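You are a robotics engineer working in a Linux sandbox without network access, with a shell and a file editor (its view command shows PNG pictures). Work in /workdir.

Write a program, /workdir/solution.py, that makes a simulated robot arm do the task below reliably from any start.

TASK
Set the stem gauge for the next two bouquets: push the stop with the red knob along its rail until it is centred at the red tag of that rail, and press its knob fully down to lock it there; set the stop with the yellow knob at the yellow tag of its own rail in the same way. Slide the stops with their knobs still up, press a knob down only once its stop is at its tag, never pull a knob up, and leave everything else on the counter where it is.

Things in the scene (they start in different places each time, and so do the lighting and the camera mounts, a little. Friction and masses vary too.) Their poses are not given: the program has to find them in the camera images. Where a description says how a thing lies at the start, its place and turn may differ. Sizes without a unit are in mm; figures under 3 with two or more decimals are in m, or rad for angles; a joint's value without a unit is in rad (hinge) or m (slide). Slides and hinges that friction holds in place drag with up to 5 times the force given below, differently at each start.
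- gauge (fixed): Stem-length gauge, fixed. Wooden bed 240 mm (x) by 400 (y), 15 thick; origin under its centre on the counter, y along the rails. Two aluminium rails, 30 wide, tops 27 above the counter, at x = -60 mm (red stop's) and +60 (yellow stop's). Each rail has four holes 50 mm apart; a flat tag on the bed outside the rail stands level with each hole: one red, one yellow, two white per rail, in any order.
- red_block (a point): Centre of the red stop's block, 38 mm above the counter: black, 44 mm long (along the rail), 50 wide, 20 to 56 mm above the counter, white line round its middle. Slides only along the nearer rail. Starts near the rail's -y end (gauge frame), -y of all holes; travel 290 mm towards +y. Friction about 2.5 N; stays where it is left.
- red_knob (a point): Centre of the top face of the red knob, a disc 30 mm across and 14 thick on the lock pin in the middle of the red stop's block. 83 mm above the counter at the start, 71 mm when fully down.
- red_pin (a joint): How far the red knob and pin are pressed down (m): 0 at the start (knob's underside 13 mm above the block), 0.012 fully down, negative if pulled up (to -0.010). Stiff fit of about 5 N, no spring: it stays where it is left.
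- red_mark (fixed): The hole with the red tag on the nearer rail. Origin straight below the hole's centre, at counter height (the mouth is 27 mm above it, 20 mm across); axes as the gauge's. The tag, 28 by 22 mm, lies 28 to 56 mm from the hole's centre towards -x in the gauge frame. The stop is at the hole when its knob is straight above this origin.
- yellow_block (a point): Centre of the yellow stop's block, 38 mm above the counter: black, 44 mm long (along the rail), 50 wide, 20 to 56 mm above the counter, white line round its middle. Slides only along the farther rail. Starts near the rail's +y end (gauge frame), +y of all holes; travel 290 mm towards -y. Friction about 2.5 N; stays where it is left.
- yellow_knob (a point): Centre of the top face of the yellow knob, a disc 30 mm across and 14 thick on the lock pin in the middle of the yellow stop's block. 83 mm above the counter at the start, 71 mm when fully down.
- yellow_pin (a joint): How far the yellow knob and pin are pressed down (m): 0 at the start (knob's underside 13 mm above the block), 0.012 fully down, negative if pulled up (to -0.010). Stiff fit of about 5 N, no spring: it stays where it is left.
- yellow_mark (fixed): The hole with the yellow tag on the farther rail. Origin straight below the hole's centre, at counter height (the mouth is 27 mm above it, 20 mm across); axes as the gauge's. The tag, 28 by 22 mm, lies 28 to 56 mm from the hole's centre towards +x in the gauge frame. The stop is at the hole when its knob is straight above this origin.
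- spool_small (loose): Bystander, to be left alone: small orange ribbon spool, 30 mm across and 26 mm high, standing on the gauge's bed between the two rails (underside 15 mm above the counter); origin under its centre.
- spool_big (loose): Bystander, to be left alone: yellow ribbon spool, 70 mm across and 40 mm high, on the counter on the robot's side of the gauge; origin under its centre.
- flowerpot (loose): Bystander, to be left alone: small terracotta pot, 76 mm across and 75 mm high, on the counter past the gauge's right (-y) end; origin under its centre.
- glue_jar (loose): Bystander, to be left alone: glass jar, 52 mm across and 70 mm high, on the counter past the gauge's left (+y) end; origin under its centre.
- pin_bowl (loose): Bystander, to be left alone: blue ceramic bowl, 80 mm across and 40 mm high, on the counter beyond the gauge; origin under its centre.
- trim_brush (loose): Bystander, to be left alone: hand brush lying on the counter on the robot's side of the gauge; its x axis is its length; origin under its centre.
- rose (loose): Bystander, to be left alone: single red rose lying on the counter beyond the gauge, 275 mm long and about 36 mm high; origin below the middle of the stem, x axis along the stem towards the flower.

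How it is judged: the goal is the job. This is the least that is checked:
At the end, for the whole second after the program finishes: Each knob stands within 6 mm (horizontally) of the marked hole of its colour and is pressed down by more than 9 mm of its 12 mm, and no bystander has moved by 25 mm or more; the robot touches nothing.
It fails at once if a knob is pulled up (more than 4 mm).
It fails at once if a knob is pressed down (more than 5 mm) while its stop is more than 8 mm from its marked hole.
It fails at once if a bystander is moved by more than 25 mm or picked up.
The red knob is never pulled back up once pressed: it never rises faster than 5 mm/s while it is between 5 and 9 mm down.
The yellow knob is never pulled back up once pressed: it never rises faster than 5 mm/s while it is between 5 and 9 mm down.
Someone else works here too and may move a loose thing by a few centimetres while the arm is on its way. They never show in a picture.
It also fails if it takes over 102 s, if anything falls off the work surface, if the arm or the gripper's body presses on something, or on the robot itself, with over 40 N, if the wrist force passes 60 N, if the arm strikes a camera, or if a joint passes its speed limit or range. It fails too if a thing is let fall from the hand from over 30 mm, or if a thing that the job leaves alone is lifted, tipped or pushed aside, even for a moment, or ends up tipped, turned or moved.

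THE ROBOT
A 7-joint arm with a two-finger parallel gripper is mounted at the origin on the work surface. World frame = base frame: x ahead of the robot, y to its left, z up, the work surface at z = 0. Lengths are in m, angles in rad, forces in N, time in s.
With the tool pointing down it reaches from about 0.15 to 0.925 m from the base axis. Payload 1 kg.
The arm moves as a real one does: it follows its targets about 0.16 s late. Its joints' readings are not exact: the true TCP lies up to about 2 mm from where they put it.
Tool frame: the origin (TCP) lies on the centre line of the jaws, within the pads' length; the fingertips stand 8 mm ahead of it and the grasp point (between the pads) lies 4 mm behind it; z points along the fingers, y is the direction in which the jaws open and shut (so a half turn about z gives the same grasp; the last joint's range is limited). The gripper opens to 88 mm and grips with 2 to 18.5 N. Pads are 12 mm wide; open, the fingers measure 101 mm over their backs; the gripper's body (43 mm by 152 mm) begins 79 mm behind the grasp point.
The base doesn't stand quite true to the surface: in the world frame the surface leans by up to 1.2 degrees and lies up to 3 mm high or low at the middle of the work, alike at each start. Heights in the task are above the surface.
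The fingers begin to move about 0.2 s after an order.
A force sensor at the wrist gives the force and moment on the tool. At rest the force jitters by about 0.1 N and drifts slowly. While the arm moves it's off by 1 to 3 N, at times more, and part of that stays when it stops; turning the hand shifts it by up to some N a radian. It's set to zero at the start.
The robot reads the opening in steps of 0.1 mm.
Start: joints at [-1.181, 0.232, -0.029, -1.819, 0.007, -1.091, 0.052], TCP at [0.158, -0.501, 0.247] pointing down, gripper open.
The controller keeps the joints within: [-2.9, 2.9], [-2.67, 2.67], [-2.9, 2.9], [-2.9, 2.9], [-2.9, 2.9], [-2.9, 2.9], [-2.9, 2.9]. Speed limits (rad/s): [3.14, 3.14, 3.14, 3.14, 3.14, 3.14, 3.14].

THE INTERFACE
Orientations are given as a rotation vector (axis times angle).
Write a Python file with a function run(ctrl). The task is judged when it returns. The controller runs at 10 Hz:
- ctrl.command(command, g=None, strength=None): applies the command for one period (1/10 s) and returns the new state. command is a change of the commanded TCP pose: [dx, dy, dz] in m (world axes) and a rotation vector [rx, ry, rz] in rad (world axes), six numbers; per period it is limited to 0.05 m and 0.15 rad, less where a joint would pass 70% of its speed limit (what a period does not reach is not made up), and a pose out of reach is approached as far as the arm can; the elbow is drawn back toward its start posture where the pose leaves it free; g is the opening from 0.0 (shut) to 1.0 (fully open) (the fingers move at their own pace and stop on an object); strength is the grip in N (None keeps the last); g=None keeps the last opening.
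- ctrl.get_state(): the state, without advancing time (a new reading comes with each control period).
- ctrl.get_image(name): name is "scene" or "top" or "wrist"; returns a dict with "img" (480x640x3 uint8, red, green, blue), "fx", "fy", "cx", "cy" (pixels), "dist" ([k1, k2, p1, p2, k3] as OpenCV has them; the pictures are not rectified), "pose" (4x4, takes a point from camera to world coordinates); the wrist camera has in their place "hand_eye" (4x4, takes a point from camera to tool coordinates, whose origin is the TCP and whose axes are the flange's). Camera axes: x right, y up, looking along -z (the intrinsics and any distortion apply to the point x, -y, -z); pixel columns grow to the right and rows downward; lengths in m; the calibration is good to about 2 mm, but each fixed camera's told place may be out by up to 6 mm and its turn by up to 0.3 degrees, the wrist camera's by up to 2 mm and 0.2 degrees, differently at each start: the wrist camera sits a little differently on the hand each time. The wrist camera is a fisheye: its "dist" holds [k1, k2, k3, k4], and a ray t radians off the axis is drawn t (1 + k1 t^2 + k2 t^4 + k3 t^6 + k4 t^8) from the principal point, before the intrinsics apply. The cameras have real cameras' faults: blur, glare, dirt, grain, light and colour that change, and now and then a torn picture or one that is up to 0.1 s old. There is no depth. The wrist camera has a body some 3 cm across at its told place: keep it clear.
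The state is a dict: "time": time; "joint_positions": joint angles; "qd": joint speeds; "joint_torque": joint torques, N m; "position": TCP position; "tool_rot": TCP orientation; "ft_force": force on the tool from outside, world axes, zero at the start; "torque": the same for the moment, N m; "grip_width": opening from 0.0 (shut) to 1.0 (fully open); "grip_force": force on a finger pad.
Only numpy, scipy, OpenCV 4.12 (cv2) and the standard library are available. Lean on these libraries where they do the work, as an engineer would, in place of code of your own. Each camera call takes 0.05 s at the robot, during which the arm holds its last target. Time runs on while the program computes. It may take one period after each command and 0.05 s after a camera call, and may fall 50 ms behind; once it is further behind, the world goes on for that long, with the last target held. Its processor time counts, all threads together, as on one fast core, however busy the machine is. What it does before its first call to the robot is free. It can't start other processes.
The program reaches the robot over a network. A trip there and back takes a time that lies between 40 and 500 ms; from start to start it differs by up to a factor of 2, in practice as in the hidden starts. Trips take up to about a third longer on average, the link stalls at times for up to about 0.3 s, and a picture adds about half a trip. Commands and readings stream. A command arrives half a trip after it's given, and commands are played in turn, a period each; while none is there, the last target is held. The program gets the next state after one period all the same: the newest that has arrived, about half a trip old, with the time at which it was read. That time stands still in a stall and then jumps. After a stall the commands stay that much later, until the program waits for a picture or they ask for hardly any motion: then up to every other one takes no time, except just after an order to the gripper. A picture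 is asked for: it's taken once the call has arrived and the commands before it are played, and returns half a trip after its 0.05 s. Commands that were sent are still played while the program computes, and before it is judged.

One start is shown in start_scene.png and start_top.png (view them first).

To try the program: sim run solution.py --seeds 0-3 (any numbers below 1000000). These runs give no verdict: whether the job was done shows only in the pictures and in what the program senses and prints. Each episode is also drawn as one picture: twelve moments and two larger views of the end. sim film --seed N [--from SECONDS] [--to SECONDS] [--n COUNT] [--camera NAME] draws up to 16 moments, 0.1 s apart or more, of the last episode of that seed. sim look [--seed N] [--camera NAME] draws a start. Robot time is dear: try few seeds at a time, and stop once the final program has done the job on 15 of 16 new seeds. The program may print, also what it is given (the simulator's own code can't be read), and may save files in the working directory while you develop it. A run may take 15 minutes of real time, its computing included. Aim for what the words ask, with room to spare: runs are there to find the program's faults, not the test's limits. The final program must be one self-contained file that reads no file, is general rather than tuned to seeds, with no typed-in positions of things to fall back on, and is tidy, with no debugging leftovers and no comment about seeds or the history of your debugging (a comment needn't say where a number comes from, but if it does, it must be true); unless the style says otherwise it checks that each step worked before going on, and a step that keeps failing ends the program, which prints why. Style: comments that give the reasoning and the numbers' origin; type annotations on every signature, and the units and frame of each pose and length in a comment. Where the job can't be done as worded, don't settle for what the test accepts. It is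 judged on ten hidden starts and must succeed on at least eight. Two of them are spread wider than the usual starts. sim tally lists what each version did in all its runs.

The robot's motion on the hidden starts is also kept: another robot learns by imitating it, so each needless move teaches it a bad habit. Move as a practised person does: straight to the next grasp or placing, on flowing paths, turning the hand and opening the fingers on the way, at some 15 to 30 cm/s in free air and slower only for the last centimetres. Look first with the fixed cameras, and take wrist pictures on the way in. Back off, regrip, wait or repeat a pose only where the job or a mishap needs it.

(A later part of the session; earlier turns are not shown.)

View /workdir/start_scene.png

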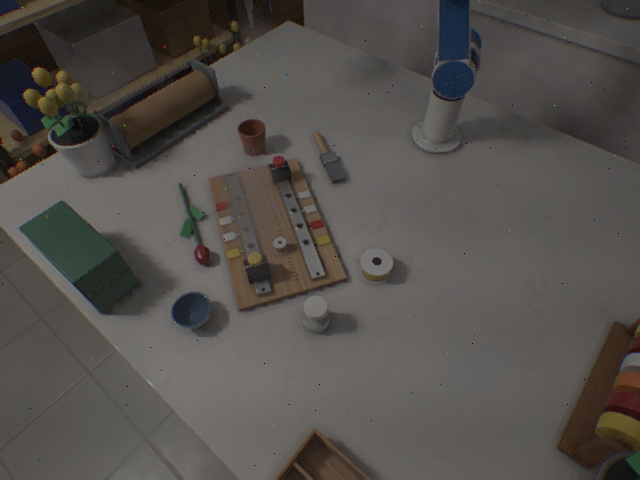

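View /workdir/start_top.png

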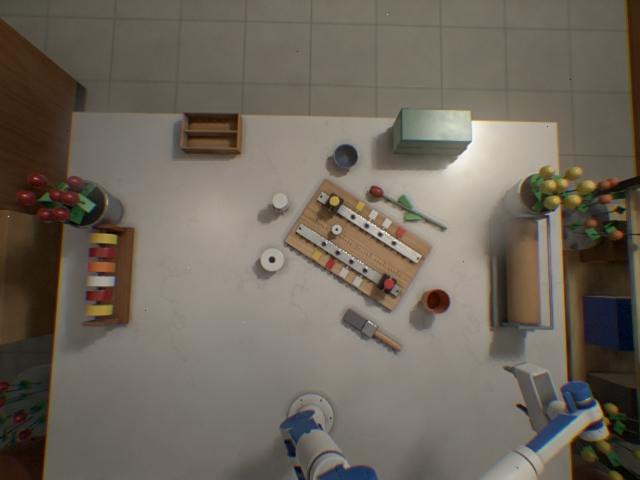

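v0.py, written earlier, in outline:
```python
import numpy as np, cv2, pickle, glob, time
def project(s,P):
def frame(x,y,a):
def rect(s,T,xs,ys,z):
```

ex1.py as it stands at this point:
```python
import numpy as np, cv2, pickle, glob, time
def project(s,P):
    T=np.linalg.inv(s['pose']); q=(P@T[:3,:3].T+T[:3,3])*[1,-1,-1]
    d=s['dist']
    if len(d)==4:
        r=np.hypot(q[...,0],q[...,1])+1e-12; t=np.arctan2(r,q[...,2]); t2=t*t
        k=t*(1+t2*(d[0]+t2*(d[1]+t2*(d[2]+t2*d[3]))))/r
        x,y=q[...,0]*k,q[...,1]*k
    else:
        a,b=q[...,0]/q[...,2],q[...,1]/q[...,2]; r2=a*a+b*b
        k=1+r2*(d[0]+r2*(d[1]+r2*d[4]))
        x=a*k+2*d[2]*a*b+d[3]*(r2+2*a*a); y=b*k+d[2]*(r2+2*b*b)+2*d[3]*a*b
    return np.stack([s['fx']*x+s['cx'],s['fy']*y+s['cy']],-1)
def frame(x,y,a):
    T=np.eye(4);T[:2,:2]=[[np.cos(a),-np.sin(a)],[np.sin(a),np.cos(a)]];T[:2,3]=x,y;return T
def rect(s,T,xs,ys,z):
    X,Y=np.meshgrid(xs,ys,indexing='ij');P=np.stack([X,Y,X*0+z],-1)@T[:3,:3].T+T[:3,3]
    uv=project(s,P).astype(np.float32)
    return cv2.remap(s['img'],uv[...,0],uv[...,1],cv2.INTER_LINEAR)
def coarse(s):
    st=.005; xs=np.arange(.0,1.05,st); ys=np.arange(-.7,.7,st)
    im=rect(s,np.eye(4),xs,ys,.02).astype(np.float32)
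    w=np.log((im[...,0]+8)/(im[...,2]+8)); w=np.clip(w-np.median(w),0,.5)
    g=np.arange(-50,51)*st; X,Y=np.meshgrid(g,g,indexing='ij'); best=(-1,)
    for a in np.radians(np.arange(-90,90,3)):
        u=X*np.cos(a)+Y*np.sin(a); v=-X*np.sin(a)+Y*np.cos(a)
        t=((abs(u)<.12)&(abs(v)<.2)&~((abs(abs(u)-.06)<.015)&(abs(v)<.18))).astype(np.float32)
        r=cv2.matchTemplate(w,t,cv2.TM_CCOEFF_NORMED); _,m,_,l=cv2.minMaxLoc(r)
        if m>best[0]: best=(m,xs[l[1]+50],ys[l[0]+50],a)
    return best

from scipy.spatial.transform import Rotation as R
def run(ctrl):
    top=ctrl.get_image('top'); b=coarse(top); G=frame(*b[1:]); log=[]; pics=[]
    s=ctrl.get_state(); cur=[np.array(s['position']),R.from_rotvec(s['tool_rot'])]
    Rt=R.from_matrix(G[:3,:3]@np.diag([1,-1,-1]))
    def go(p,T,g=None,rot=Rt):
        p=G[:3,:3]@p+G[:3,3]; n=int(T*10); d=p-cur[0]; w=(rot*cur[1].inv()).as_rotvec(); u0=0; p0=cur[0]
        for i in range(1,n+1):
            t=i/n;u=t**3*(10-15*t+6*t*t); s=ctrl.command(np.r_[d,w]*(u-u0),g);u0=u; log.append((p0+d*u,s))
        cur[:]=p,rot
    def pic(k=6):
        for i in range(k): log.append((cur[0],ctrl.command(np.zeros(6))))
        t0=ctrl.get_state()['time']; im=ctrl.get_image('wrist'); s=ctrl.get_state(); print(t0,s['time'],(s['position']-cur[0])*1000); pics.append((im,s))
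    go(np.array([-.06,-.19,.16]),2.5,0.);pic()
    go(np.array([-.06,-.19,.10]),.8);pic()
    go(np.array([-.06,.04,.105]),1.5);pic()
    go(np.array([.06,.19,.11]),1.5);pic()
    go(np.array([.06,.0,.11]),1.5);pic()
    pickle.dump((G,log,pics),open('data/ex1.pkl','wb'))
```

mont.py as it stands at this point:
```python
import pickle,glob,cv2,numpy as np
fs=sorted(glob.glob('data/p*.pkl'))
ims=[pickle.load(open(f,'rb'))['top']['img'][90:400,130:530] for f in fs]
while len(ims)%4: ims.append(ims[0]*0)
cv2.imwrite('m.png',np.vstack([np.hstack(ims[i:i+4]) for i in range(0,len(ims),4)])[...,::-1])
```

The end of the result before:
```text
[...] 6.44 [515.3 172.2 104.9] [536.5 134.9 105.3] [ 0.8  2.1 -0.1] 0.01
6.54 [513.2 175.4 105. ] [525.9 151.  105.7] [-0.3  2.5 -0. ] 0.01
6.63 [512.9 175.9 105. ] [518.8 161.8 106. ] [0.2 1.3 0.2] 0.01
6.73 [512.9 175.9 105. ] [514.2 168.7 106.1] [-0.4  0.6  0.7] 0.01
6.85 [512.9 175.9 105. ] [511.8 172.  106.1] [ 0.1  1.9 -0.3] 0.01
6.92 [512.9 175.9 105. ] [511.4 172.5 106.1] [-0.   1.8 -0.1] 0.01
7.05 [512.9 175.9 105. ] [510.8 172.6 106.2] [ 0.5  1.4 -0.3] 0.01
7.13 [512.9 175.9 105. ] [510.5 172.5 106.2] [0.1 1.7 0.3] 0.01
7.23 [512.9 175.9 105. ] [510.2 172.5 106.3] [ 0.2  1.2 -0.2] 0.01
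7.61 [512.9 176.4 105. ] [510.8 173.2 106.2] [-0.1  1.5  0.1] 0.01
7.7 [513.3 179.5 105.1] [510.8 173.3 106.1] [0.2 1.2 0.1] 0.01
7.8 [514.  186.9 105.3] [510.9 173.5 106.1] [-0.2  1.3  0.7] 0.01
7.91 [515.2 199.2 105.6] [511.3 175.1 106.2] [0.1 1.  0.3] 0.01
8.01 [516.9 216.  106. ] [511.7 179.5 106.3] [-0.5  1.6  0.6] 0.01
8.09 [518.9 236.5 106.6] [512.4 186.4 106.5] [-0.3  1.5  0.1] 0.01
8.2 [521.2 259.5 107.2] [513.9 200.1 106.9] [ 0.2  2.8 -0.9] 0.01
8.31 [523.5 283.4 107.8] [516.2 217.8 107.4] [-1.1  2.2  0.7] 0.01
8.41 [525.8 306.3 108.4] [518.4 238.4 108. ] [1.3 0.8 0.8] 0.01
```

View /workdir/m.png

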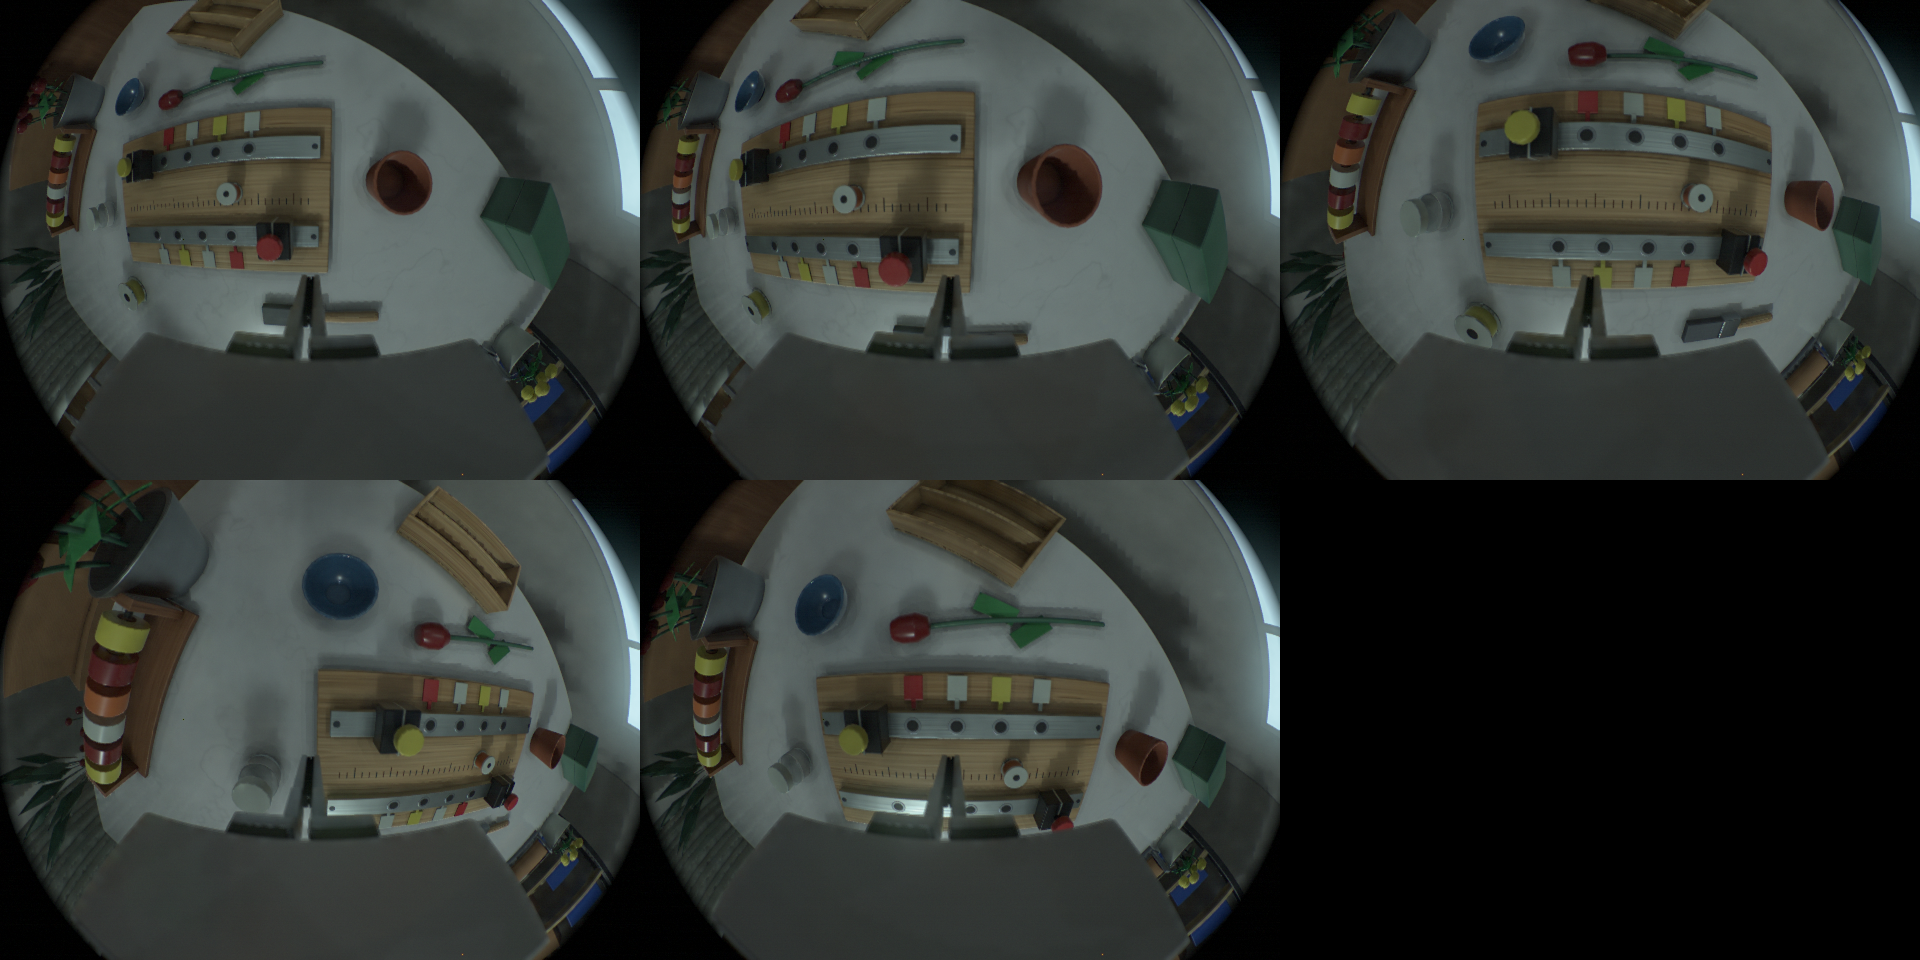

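```bash
cd /workdir; python3 - <<'E'
from v0 import *
from scipy.spatial.transform import Rotation as R
G,log,pics=pickle.load(open('data/ex1.pkl','rb'))
out=[]
for k,x in((1,.006),(3,.006),(3,.010)):
    im=dict(pics[k][0]); im['pose']=im['hand_eye']
    Z,Y=np.meshgrid(np.arange(-.08,.02,.000125),np.arange(-.035,.035,.000125),indexing='ij')
    uv=project(im,np.stack([Z*0+x,Y,Z],-1)).astype(np.float32)
    o=cv2.remap(im['img'],uv[...,0],uv[...,1],cv2.INTER_CUBIC); o=np.clip(o*2.2,0,255).astype(np.uint8)
    for z in range(-80,20,10): cv2.line(o,(0,(z+80)*8),(560,(z+80)*8),(255,255,0),1); cv2.putText(o,str(z),(0,(z+80)*8+12),0,.45,(255,0,0))
    for y in range(-30,31,10): cv2.line(o,((y+35)*8,0),((y+35)*8,800),(0,255,255),1)
    out.append(o)
cv2.imwrite('m.png',np.hstack(out)[...,::-1])
for im,s in pics: print((R.from_rotvec(s['tool_rot'])*R.from_matrix(G[:3,:3]@np.diag([1,-1,-1])).inv()).as_rotvec(degrees=True), s['joint_positions'].round(2))
E
sim film --seed 1 --from 4.5 --to 12 --n 4 --camera scene
```

View /workdir/m.png

View /workdir/pics/film_11_1.png

```text
[ 0.03980572 -0.07573441 -0.00615842] [-0.22  0.47  0.32 -1.69 -0.17 -1.   -0.41]
[ 0.04642255 -0.08164298  0.00053561] [-0.11  0.55  0.18 -1.72 -0.12 -0.89 -0.46]
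[ 0.05170519 -0.10348763 -0.01531469] [ 0.31  0.4   0.09 -1.94 -0.05 -0.79 -0.15]
[ 0.0519879  -0.0894562  -0.00719165] [ 0.59  0.55  0.08 -1.68 -0.05 -0.91  0.12]
[ 0.05364858 -0.08728166 -0.01521533] [ 0.33  0.59  0.04 -1.61 -0.03 -0.94 -0.19]
picture: /workdir/pics/part_0_1.png
```

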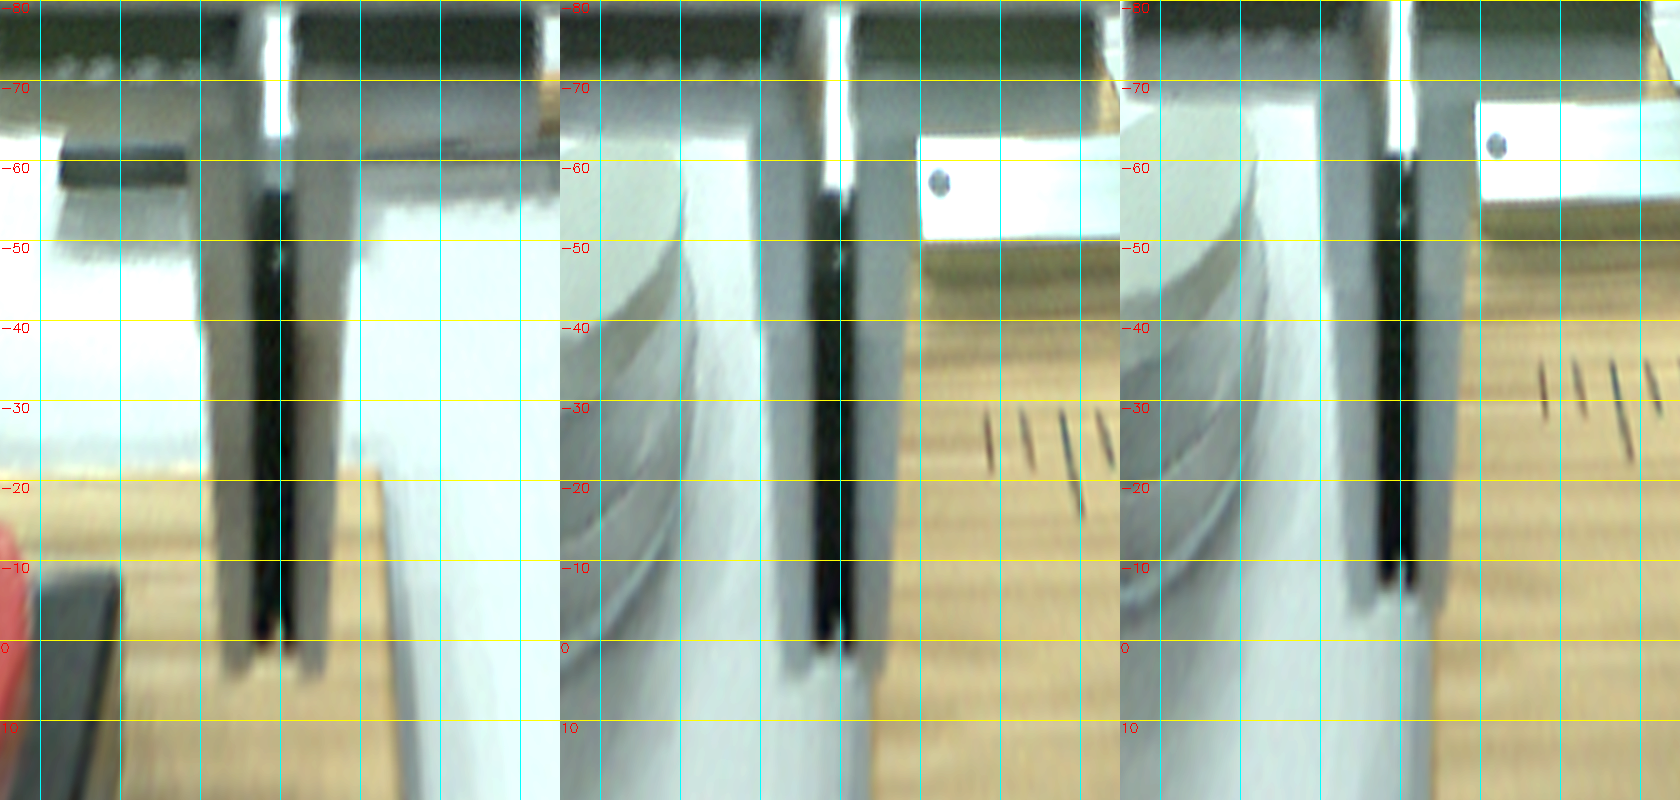

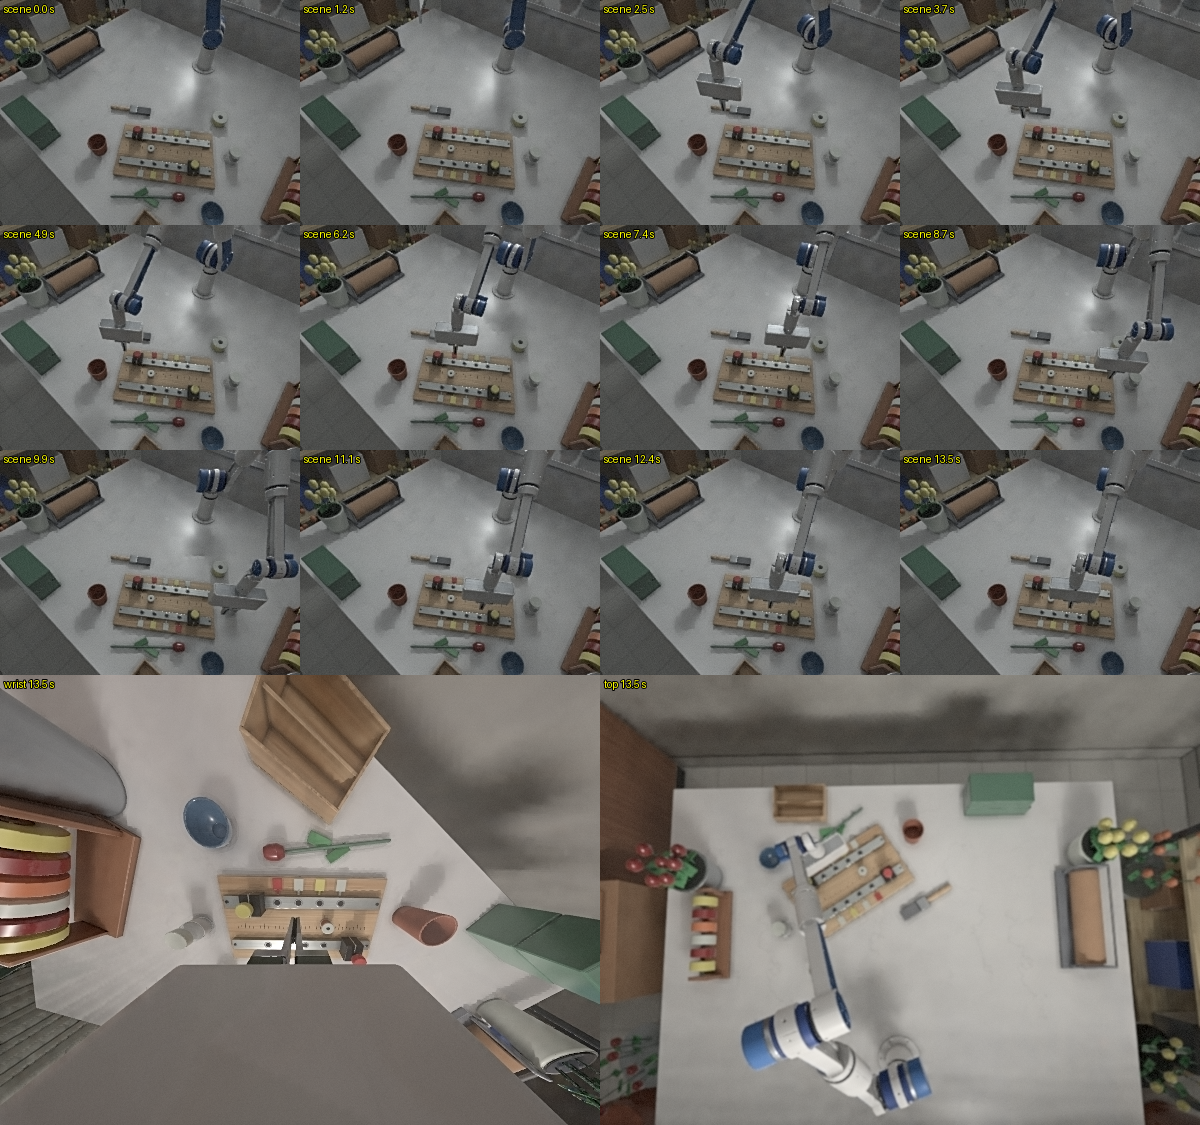

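```bash
cd /workdir; python3 - <<'E'
from v0 import *
from scipy.spatial.transform import Rotation as R
G,log,pics=pickle.load(open('data/ex1.pkl','rb'))
out=[]
for k in (2,4):
    im,s=pics[k]; im=dict(im); T=np.eye(4); T[:3,:3]=R.from_rotvec(s['tool_rot']).as_matrix(); T[:3,3]=s['position']; im['pose']=T@im['hand_eye']
    o=rect(im,G,np.arange(-.13,.13,.00025*1.25),np.arange(-.22,.22,.00025*1.25),.027); out.append(np.clip(o*1.7,0,255).astype(np.uint8))
cv2.imwrite('m.png',np.vstack(out)[...,::-1])
E
```

View /workdir/m.png

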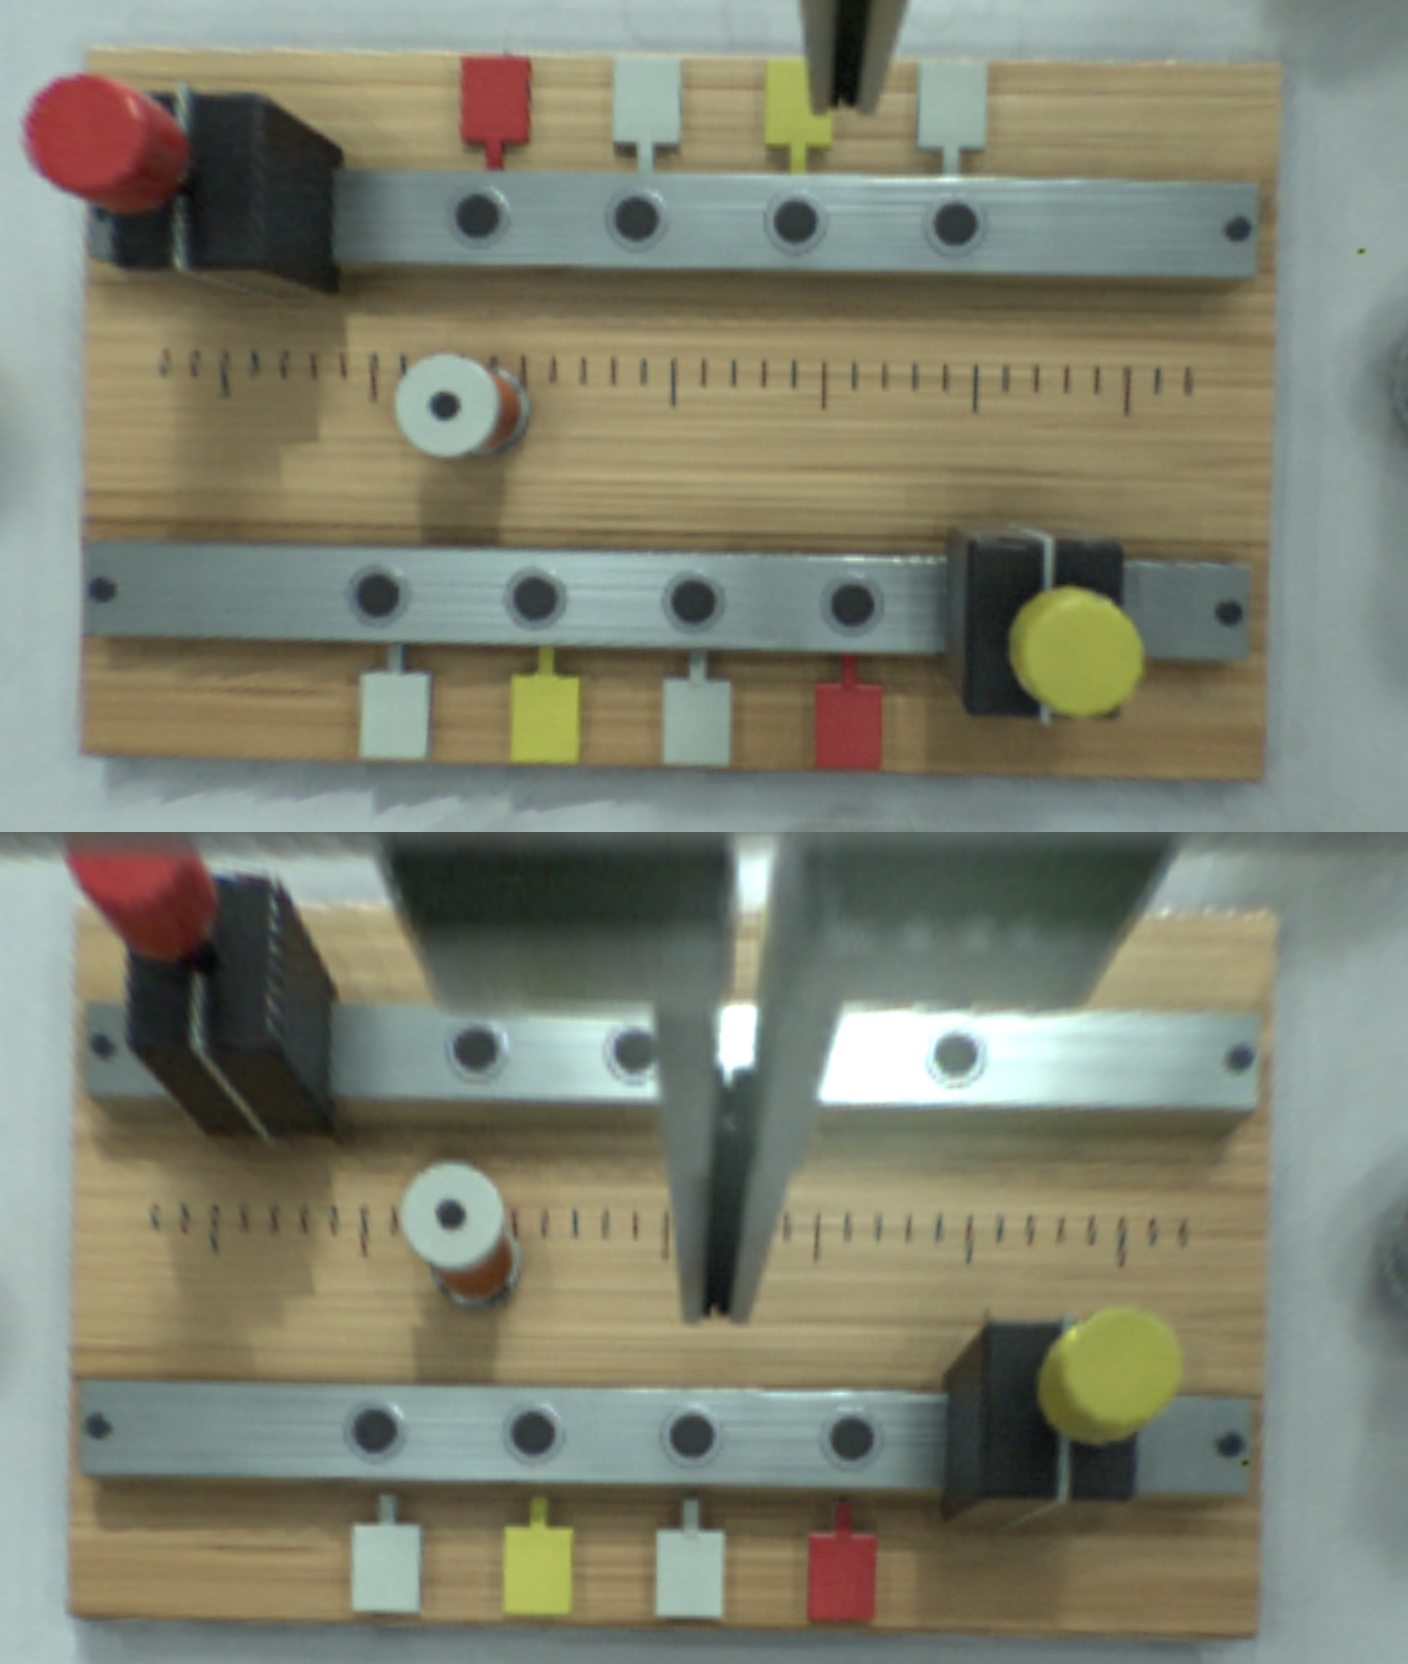

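```bash
cd /workdir; cat > part1.py <<'E'
"""Set the stem gauge: push each stop to the tag of its colour, then press its knob down.

The shut fingers do all the work, like one fingertip: the back of a finger pushes the block
along the rail, then the tips hop over the knob and press it. Nothing is ever gripped, so a
knob cannot be pulled up. The hand keeps one orientation (tool x along gauge x) for both stops,
which puts the wrist camera beside the rail, where it sees knob and holes in one picture.

Lengths are in m, angles in rad, forces in N, times in s. Frames:
  world: the robot's base frame.
  gauge: origin on the counter under the bed's centre, y along the rails, z up.
  tool:  origin at the TCP, z along the fingers, y across the jaws.
A pose is a 4x4 matrix; "gauge" as a variable is the pose that takes gauge to world coordinates.
"""
from dataclasses import dataclass
from typing import Any, Callable, Optional, Sequence

import cv2
import numpy as np
from scipy.optimize import least_squares
from scipy.spatial.transform import Rotation

Array = np.ndarray
cv2.setNumThreads(1)  # all threads' time counts, so more threads would gain nothing

# The gauge's build, in the gauge frame (m). From the task's description:
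BED_HALF_X, BED_HALF_Y = 0.120, 0.200
RAIL_X, RAIL_HALF_WIDTH, RAIL_TOP = 0.060, 0.015, 0.027
TAG_X, TAG_HALF_X, TAG_HALF_Y = 0.102, 0.014, 0.011
BLOCK_HALF_Y, BLOCK_TOP = 0.022, 0.056
KNOB_RADIUS, KNOB_THICKNESS, KNOB_TOP, PIN_STROKE = 0.015, 0.014, 0.083, 0.012
# Measured in pictures resampled to the gauge frame:
TAG_TOP = 0.016
RAIL_HALF_LENGTH = 0.185
HOLE_DARK_RADIUS = 0.007  # the dark middle of the 20 mm mouth
SCREW_Y, SCREW_RADIUS = 0.178, 0.004  # a dark screw head at each end of each rail
HOLES_Y = np.array([-0.060, -0.010, 0.040, 0.090])  # near rail; the far rail's are at -y


@dataclass(frozen=True)
class Stop:
    """One stop and its rail. The far rail is the near one turned half round about gauge z."""
    name: str
    side: int  # sign of the rail's gauge x; the stop starts at the end with this sign of gauge y

    @property
    def x(self) -> float:
        """The rail's centre line (m, gauge x)."""
        return self.side * RAIL_X

    @property
    def holes(self) -> Array:
        """The four holes (m, gauge y)."""
        return -self.side * HOLES_Y

    def colour(self, rgb: Array) -> Array:
        """How strongly pixels show the stop's colour. R - 2G + B is high for red, low for
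        yellow, and near zero for wood, grey and black alike."""
        return -self.side * (rgb @ np.array([1, -2, 1], np.float32))


RED, YELLOW = Stop("red", -1), Stop("yellow", +1)
STOPS = (RED, YELLOW)


class StepFailed(Exception):
    """A step did not work; the message says why."""


# ---------------------------------------------------------------------------- geometry

def make_pose(position: Sequence[float], rotvec: Sequence[float]) -> Array:
    """Pose from a position (m) and a rotation vector (rad), both in the parent frame."""
    pose = np.eye(4)
    pose[:3, :3] = Rotation.from_rotvec(rotvec).as_matrix()
    pose[:3, 3] = position
    return pose


def to_parent(pose: Array, points: Array) -> Array:
    """Points (..., 3; m) in the pose's own frame, given in its parent frame."""
    return np.asarray(points) @ pose[:3, :3].T + pose[:3, 3]


def to_local(pose: Array, points: Array) -> Array:
    """Points (..., 3; m) in the pose's parent frame, given in its own frame."""
    return (np.asarray(points) - pose[:3, 3]) @ pose[:3, :3]


def ticks(half: float, step: float) -> Array:
    """Evenly spaced offsets from -half to +half (m), with one at zero."""
    count = round(half / step)
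    return np.arange(-count, count + 1) * step


def plane_grid(xs: Array, ys: Array, z: float) -> Array:
    """Points (len(xs), len(ys), 3; m) of a level plane, in the frame of xs, ys and z."""
    return np.stack(np.broadcast_arrays(xs[:, None], ys[None, :], z), axis=-1)


class View:
    """A picture with its calibration. `pose` takes camera to world coordinates."""

    def __init__(self, shot: dict, pose: Array) -> None:
        self.image = cv2.medianBlur(shot["img"], 3)  # removes the hot and dead pixels
        self.pose = pose
        self.focal = np.array([shot["fx"], shot["fy"]])
        self.centre = np.array([shot["cx"], shot["cy"]])
        self.dist = np.asarray(shot["dist"], float)

    def project(self, frame: Array, points: Array) -> Array:
        """Pixels (..., 2) of points (..., 3; m) given in `frame` (a pose in the world).
        Written out because OpenCV's projectPoints also builds Jacobians, slow on whole grids."""
        rays = to_parent(np.linalg.inv(self.pose) @ frame, points)
        x, y, z = rays[..., 0], -rays[..., 1], -rays[..., 2]
        if len(self.dist) == 4:  # fisheye
            radius = np.hypot(x, y) + 1e-12
            angle = np.arctan2(radius, z)
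            scale = angle * np.polyval([*self.dist[::-1], 1], angle ** 2) / radius
            u, v = x * scale, y * scale
        else:
            k1, k2, p1, p2, k3 = self.dist
            x, y = x / z, y / z
            r2 = x * x + y * y
            scale = np.polyval([k3, k2, k1, 1], r2)
            u = x * scale + 2 * p1 * x * y + p2 * (r2 + 2 * x * x)
            v = y * scale + 2 * p2 * x * y + p1 * (r2 + 2 * y * y)
        return np.stack([u, v], axis=-1) * self.focal + self.centre

    def sample(self, frame: Array, grid: Array) -> Array:
        """Colours (rows, columns, RGB) seen at a grid of points (m) given in `frame`."""
        pixels = self.project(frame, grid).astype(np.float32)
        return cv2.remap(self.image, pixels, None, cv2.INTER_LINEAR,
                         borderMode=cv2.BORDER_REPLICATE).astype(np.float32)


# -------------------------------------------------------------------------- perception

PATCH_STEP = 0.001  # m per cell of a resampled patch: about one wrist-camera pixel
MIN_MATCH = 0.6  # least normalised correlation that counts as having seen a shape


def log_colour(rgb: Array) -> Array:
    """Logarithm of colours, so that light and shade only add a constant. The offset keeps the
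    grain of near-black pixels small."""
    return np.log(rgb + 8.0)


def chroma(rgb: Array) -> Array:
    """Colours with their brightness taken out."""
    logs = log_colour(rgb)
    return logs - logs.mean(axis=-1, keepdims=True)


def peak_shift(before: float, peak: float, after: float) -> float:
    """Where a parabola through three neighbouring scores peaks (cells from the middle one)."""
    return 0.5 * (before - after) / min(before - 2 * peak + after, -1e-9)


def match_shape(view: View, gauge: Array, centre: Array, reach: Sequence[float], shape: Array,
                channel: Callable[[Array], Array]) -> Optional[Array]:
    """Find a level shape (PATCH_STEP per cell; rows along gauge x) within `reach` (m; x, y) of
    `centre` (m, gauge frame). Returns its centre (m, gauge frame), or None if it isn't seen."""
    xs, ys = (ticks(r + cells // 2 * PATCH_STEP, PATCH_STEP) for r, cells in zip(reach, shape.shape))
    patch = channel(view.sample(gauge, centre + plane_grid(xs, ys, 0.0)))
    scores = cv2.matchTemplate(patch.astype(np.float32), shape.astype(np.float32),
                               cv2.TM_CCOEFF_NORMED)
    _, best, _, (col, row) = cv2.minMaxLoc(scores)
    rows, cols = scores.shape
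    if best < MIN_MATCH or row in (0, rows - 1) or col in (0, cols - 1):
        return None
    shift = [row - rows // 2 + peak_shift(*scores[row - 1:row + 2, col]),
             col - cols // 2 + peak_shift(*scores[row, col - 1:col + 2]), 0.0]
    return centre + PATCH_STEP * np.array(shift)


def soft_mask(distance: Array) -> Array:
    """1 inside a shape and 0 outside, from the distance (m) beyond its outline; the edge is
    spread over 2 mm like the cameras' blur."""
    return np.clip(0.5 - distance / 0.002, 0.0, 1.0)


def search_gauge(view: View) -> Array:
    """Rough gauge pose (about 5 mm and 2 degrees): match the bed's bare wood, a rectangle less
    the two rails, over the counter in front of the robot at every turn. The pattern repeats
    after half a turn; gauge x is the direction that leads away from the robot."""
    step, half = 0.005, 0.250  # m; the pattern holds the bed at any turn
    xs, ys = np.arange(0.0, 1.1, step), ticks(0.75, step)  # m, world
    logs = log_colour(view.sample(np.eye(4), plane_grid(xs, ys, TAG_TOP)))
    warmth = logs[..., 0] - logs[..., 2]
    # The median is the grey counter; the clip keeps red and yellow things from outvoting wood.
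    warmth = np.clip(warmth - np.median(warmth), 0.0, 0.5)
    cells = plane_grid(ticks(half, step), ticks(half, step), 0.0)
    found = []
    for yaw in np.radians(np.arange(-90, 90, 3)):
        x, y, _ = np.abs(to_local(make_pose([0, 0, 0], [0, 0, yaw]), cells)).transpose(2, 0, 1)
        rails = (np.abs(x - RAIL_X) < RAIL_HALF_WIDTH) & (y < RAIL_HALF_LENGTH)
        wood = (x < BED_HALF_X) & (y < BED_HALF_Y) & ~rails
        scores = cv2.matchTemplate(warmth, wood.astype(np.float32), cv2.TM_CCOEFF_NORMED)
        _, score, _, (col, row) = cv2.minMaxLoc(scores)
        found.append((score, xs[row] + half, ys[col] + half, yaw))
    _, x, y, yaw = max(found)
    if x * np.cos(yaw) + y * np.sin(yaw) < 0:
        yaw += np.pi
    return make_pose([x, y, 0.0], [0, 0, yaw])


def find_discs(view: View, gauge: Array, reach: float) -> list[tuple[Array, Array]]:
    """The holes and screws seen within `reach` (m) of where `gauge` puts them, as pairs of
    (true place, place seen), both in m in the gauge frame."""
    pairs = []
    for stop in STOPS:
        discs = [(y, HOLE_DARK_RADIUS) for y in stop.holes]
        discs += [(y, SCREW_RADIUS) for y in (-SCREW_Y, SCREW_Y)]
        for y, radius in discs:
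            offsets = ticks(1.7 * radius, PATCH_STEP)  # as much bare rail as surrounds a screw
            shape = soft_mask(np.hypot(offsets[:, None], offsets) - radius)
            place = np.array([stop.x, y, RAIL_TOP])
            seen = match_shape(view, gauge, place, (reach, reach), shape,
                               lambda rgb: -rgb.mean(axis=-1))
            if seen is not None:
                pairs.append((place, seen))
    return pairs


def patch_colour(view: View, gauge: Array, x: float, y: float) -> Array:
    """Median chroma of the 10 mm square on the bed round (x, y) (m, gauge frame)."""
    offsets = ticks(0.005, 2 * PATCH_STEP)
    rgb = view.sample(gauge, plane_grid(x + offsets, y + offsets, TAG_TOP))
    return chroma(np.median(rgb, axis=(0, 1)))


def find_tags(view: View, gauge: Array, reach: float) -> list[tuple[Array, Array]]:
    """As find_discs, for the tags. Each is told from the wood by whatever colour it has."""
    xs = ticks(TAG_HALF_X + 0.003, PATCH_STEP)  # the bed ends 4 mm beyond the tags
    ys = ticks(TAG_HALF_Y + 0.006, PATCH_STEP)
    shape = soft_mask(np.maximum(np.abs(xs[:, None]) - TAG_HALF_X, np.abs(ys) - TAG_HALF_Y))
    pairs = []
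    for stop in STOPS:
        x = stop.side * TAG_X
        between = (stop.holes[:-1] + stop.holes[1:]) / 2
        wood = np.median([patch_colour(view, gauge, x, y) for y in between], axis=0)
        for y in stop.holes:
            contrast = patch_colour(view, gauge, x, y) - wood
            place = np.array([x, y, TAG_TOP])
            seen = match_shape(view, gauge, place, (reach, reach), shape,
                               lambda rgb: chroma(rgb) @ contrast)
            if seen is not None:
                pairs.append((place, seen))
    return pairs


def solve_pose(view: View, gauge: Array, prior: Array,
               pairs: list[tuple[Array, Array]]) -> tuple[Array, Array]:
    """The gauge pose that explains `pairs` (found with `gauge`), and each pair's miss (pixels)."""
    if len(pairs) < 4:
        raise StepFailed(f"only {len(pairs)} of the gauge's holes, screws and tags were seen")
    places, seen = np.array(pairs).transpose(1, 0, 2)
    pixels = view.project(gauge, seen)
    # How far the pose may be from the prior (m, rad; gauge axes). Height and lean are held near
    # it, as the counter lies within 3 mm and 1.2 degrees of the world's plane.
    spread = np.array([0.02, 0.02, 0.005, 0.01, 0.01, 0.05])
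    pixel_noise = 0.5

    def changed(scaled: Array) -> Array:
        return prior @ make_pose(*(scaled * spread).reshape(2, 3))

    def residuals(scaled: Array) -> Array:
        return np.append((view.project(changed(scaled), places) - pixels) / pixel_noise, scaled)

    fit = least_squares(residuals, np.zeros(6), loss="soft_l1", ftol=1e-3)
    pose = changed(fit.x)
    return pose, np.linalg.norm(view.project(pose, places) - pixels, axis=1)


def fit_gauge(view: View, prior: Array, reach: float) -> Array:
    """Refine the gauge pose `prior`, which is out by less than `reach` (m), in one picture."""
    rough, _ = solve_pose(view, prior, prior, find_discs(view, prior, reach))
    pairs = find_discs(view, rough, 0.005) + find_tags(view, rough, 0.005)
    _, misses = solve_pose(view, rough, prior, pairs)
    agreeing = [pair for pair, miss in zip(pairs, misses) if miss < 1.5]
    # Hidden landmarks are simply not found; many that disagree mean a torn picture.
    if len(agreeing) < max(5, 0.7 * len(pairs)):
        raise StepFailed(f"only {len(agreeing)} of {len(pairs)} landmarks fit one gauge pose")
    return solve_pose(view, rough, prior, agreeing)[0]


def find_knob(view: View, gauge: Array, stop: Stop, near: float, reach: float) -> float:
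    """Place (m, gauge y) of the stop's raised knob, sought within `reach` (m) of `near`."""
    centre = np.array([stop.x, near, KNOB_TOP])
    # Seen at a slant, the knob's outline is its top disc swept to where the underside appears.
    to_camera = to_local(gauge, view.pose[:3, 3]) - centre
    sweep = to_camera[:2] * KNOB_THICKNESS / (to_camera[2] + KNOB_THICKNESS)
    cells = plane_grid(*(ticks(KNOB_RADIUS + abs(s) + 0.004, PATCH_STEP) for s in sweep), 0.0)
    distance = np.min([np.linalg.norm(cells[..., :2] - part * sweep, axis=-1)
                       for part in np.linspace(0, 1, 5)], axis=0)

    def channel(rgb: Array) -> Array:
        # Cut off at half strength, so that the shaded side counts as much as the lit top.
        strength = stop.colour(rgb)
        return np.clip(strength, 0.0, 0.5 * max(np.percentile(strength, 99), 1.0))

    seen = match_shape(view, gauge, centre, (0.007, reach), soft_mask(distance - KNOB_RADIUS),
                       channel)
    if seen is None:
        raise StepFailed(f"the {stop.name} knob was not seen on its rail")
    return float(seen[1])


def find_mark(view: View, gauge: Array, stop: Stop) -> float:
    """Place (m, gauge y) of the hole whose tag has the stop's colour."""
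    tags = np.array([patch_colour(view, gauge, stop.side * TAG_X, y) for y in stop.holes])
    # Two of the four tags are white, so the median is the light's own colour.
    strength = stop.colour(tags)
    strength -= np.median(strength)
    second, first = np.argsort(strength)[-2:]
    if strength[first] < max(0.15, 2.5 * strength[second]) or strength.min() > -0.15:
        raise StepFailed(f"the tags' colours on the {stop.name} stop's rail are unclear")
    return float(stop.holes[first])


def finger_offset(view: View, tool: Array) -> float:
    """Where the shut pads appear across the jaws (m, tool y). They are truly at zero, so this is
    the error of the camera's told place in the one direction that matters: along the rail."""
    step = 0.00025
    ys = ticks(0.010, step)
    grid = np.stack(np.broadcast_arrays(0.006, ys, np.linspace(-0.035, -0.010, 20)[:, None]), -1)
    profile = log_colour(view.sample(tool, grid)).mean(axis=(0, 2))
    # The two black pads make a 5 mm stripe between the grey fingers.
    stripe = soft_mask(np.abs(ticks(0.005, step)) - 0.0025).astype(np.float32)
    scores = cv2.matchTemplate(-profile[None], stripe[None], cv2.TM_CCOEFF_NORMED)[0]
    offset = (np.argmax(scores) - len(scores) // 2) * step
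    # The told place is good to 2 mm and 0.2 degrees; anything beyond that is a misreading.
    return float(offset) if scores.max() > MIN_MATCH and abs(offset) < 0.003 else 0.0
E
cat > t1.py <<'E'
from part1 import *
import part1,pickle,glob,time
np.set_printoptions(precision=2,suppress=True,linewidth=200)
sp=part1.solve_pose
def spy(*a):
    r=sp(*a); print('  n',len(r[1]),'med %.2f max %.2f'%(np.median(r[1]),r[1].max()),end=''); return r
part1.solve_pose=spy
def show(G): return np.r_[G[:3,3]*1e3,Rotation.from_matrix(G[:3,:3]).as_rotvec(degrees=True)]
for f in sorted(glob.glob('data/p*.pkl')):
    d=pickle.load(open(f,'rb'))
    for c in('top','scene'):
        t=time.process_time(); v=View(d[c],d[c]['pose'])
        try:
            G=fit_gauge(v,search_gauge(v),.012)
            print(c,show(G),[(round(find_knob(v,G,s,s.side*.13,.05)*1e3,1),find_mark(v,G,s)) for s in STOPS],round(time.process_time()-t,2))
        except StepFailed as e: print(c,e)
G,log,pics=pickle.load(open('data/ex1.pkl','rb'))
for im,s in pics:
    t=time.process_time();T=make_pose(s['position'],s['tool_rot']); v=View(im,T@im['hand_eye']); G2=fit_gauge(v,G,.02)
    print(show(G2),finger_offset(v,T),time.process_time()-t)
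    for st in STOPS:
        try: print('    ',find_knob(v,G2,st,st.side*.125,.02),find_mark(v,G2,st))
        except StepFailed as e: print(e)
E
python3 t1.py
```

```text
  n 10 med 0.10 max 0.24  n 18 med 0.30 max 1.19  n 18 med 0.30 max 1.19top [552.91  83.19  -3.09  -0.1    0.19   2.72] [(-121.5, 0.04), (123.2, 0.01)] 0.23
  n 12 med 0.18 max 0.34  n 20 med 0.31 max 0.58  n 20 med 0.31 max 0.58scene [541.14  80.22   0.27  -0.1    0.2    2.94] [(-119.9, 0.04), (123.7, 0.01)] 0.21
  n 9 med 0.13 max 0.18  n 17 med 0.28 max 1.09  n 17 med 0.28 max 1.09top [ 609.87 -142.67   -4.04   -0.01    0.37  -13.85] [(-139.4, 0.04), (120.4, 0.01)] 0.2
  n 10 med 0.15 max 0.34  n 18 med 0.29 max 0.68  n 18 med 0.29 max 0.68scene [ 608.07 -139.93   -5.92   -0.27    0.09  -13.62] [(-137.5, 0.04), (120.5, 0.01)] 0.22
  n 10 med 0.16 max 0.55  n 16 med 0.20 max 0.99  n 16 med 0.20 max 0.99top [588.48 173.92  -0.55   0.08   0.32  32.21] [(-128.1, -0.06), (110.0, -0.04)] 0.19
  n 12 med 0.14 max 0.37  n 20 med 0.23 max 1.85  n 18 med 0.19 max 0.44scene [594.6  165.62  -5.7    0.17  -0.06  32.14] [(-128.9, -0.06), (111.7, -0.04)] 0.2
  n 9 med 0.06 max 0.14  n 17 med 0.22 max 1.04  n 17 med 0.22 max 1.04top [610.15  -4.99  -3.14  -0.08   0.35   0.38] [(-111.1, -0.01), (108.6, 0.06)] 0.19
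  n 11 med 0.14 max 0.51  n 19 med 0.29 max 0.70  n 19 med 0.29 max 0.70scene [599.33  -2.85  -9.59   0.05   0.01   0.48] [(-110.3, -0.01), (108.8, 0.06)] 0.21
  n 8 med 0.11 max 0.17  n 16 med 0.21 max 0.93  n 16 med 0.21 max 0.93top [ 575.28 -101.75  -11.78    0.01    0.35   -8.24] [(-122.9, -0.01), (119.2, -0.09)] 0.2
  n 10 med 0.19 max 0.29  n 18 med 0.30 max 0.59  n 18 med 0.30 max 0.59scene [ 574.58 -102.52   -2.42   -0.24    0.12   -7.63] [(-120.1, -0.01), (118.8, -0.09)] 0.22
  n 9 med 0.08 max 0.65  n 17 med 0.28 max 0.93  n 17 med 0.28 max 0.93top [563.47 -93.25  -4.03  -0.07   0.3   -5.79] [(-144.3, -0.01), (135.2, 0.01)] 0.21
  n 12 med 0.20 max 1.22  n 20 med 0.27 max 1.07  n 20 med 0.27 max 1.07scene [568.01 -91.81  -3.06  -0.1   -0.1   -5.66] [(-141.5, -0.01), (135.0, 0.01)] 0.21
  n 9 med 0.13 max 0.32  n 15 med 0.21 max 0.68  n 15 med 0.21 max 0.68top [613.36 -18.76  -2.91  -0.12   0.26  19.27] [(-107.1, 0.04), (140.2, 0.01)] 0.23
  n 11 med 0.22 max 0.45  n 19 med 0.30 max 1.53  n 18 med 0.28 max 1.33scene [615.21 -20.81  -2.03  -0.11   0.42  19.8 ] [(-105.2, 0.04), (141.2, 0.01)] 0.22
  n 10 med 0.06 max 0.23  n 18 med 0.25 max 0.91  n 18 med 0.25 max 0.91top [560.59  46.28  -5.59  -0.08   0.22  -4.54] [(-124.1, -0.06), (136.8, 0.06)] 0.21
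  n 12 med 0.19 max 0.35  n 20 med 0.30 max 0.80  n 20 med 0.30 max 0.80scene [556.42  48.68  -3.23  -0.19   0.09  -4.79] [(-122.5, -0.06), (136.1, 0.06)] 0.21
  n 10 med 0.11 max 0.20  n 18 med 0.25 max 0.76  n 18 med 0.25 max 0.76top [557.83 -19.56  -4.66  -0.08   0.17 -18.53] [(-135.7, 0.04), (105.8, 0.01)] 0.21
  n 12 med 0.14 max 3.13  n 19 med 0.28 max 0.66  n 19 med 0.28 max 0.66scene [559.93 -19.75  -4.84  -0.44  -0.09 -18.41] [(-133.5, 0.04), (106.2, 0.01)] 0.22
  n 10 med 0.15 max 0.77  n 18 med 0.27 max 0.99  n 18 med 0.27 max 0.99top [595.89  -9.39  -1.66  -0.12   0.4   -0.88] [(-107.2, 0.09), (120.4, 0.06)] 0.21
  n 10 med 0.34 max 0.59  n 19 med 0.38 max 0.68  n 19 med 0.38 max 0.68scene [584.66  -9.21  -5.4    0.14   0.01  -0.64] [(-107.4, 0.09), (121.8, 0.06)] 0.23
  n 11 med 0.19 max 0.52  n 19 med 0.26 max 0.98  n 19 med 0.26 max 0.98[589.59 165.03  -1.11   0.34   0.43  31.92] -0.00075 0.0849682120000006
     -0.12877661204338073 -0.06
     0.11489274215698242 -0.04
  n 11 med 0.21 max 0.61  n 19 med 0.21 max 1.31  n 19 med 0.21 max 1.31[589.9  164.66  -0.91   0.32   0.45  31.89] -0.00075 0.08376196100000044
     -0.1292212405204773 -0.06
     0.11565366458892823 -0.04
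  n 12 med 0.18 max 15.12  n 19 med 0.27 max 1.32  n 19 med 0.27 max 1.32[590.18 163.57  -1.84   0.41   0.42  31.91] -0.00075 0.08609715500000004
     -0.12807547354698182 -0.06
     0.11384478664398193 -0.04
  n 10 med 0.08 max 0.20  n 18 med 0.16 max 0.50  n 18 med 0.16 max 0.50[590.13 162.31  -2.25   0.13   0.43  32.  ] -0.00075 0.0877131999999996
     -0.12731619453430176 -0.06
     0.11105626678466797 -0.04
  n 10 med 0.17 max 0.42  n 14 med 0.25 max 0.61  n 14 med 0.25 max 0.61[590.12 163.55  -0.84   0.34   0.33  31.92] -0.0005 0.08895574499999981
the tags' colours on the red stop's rail are unclear
     0.11439245319366455 -0.04
```

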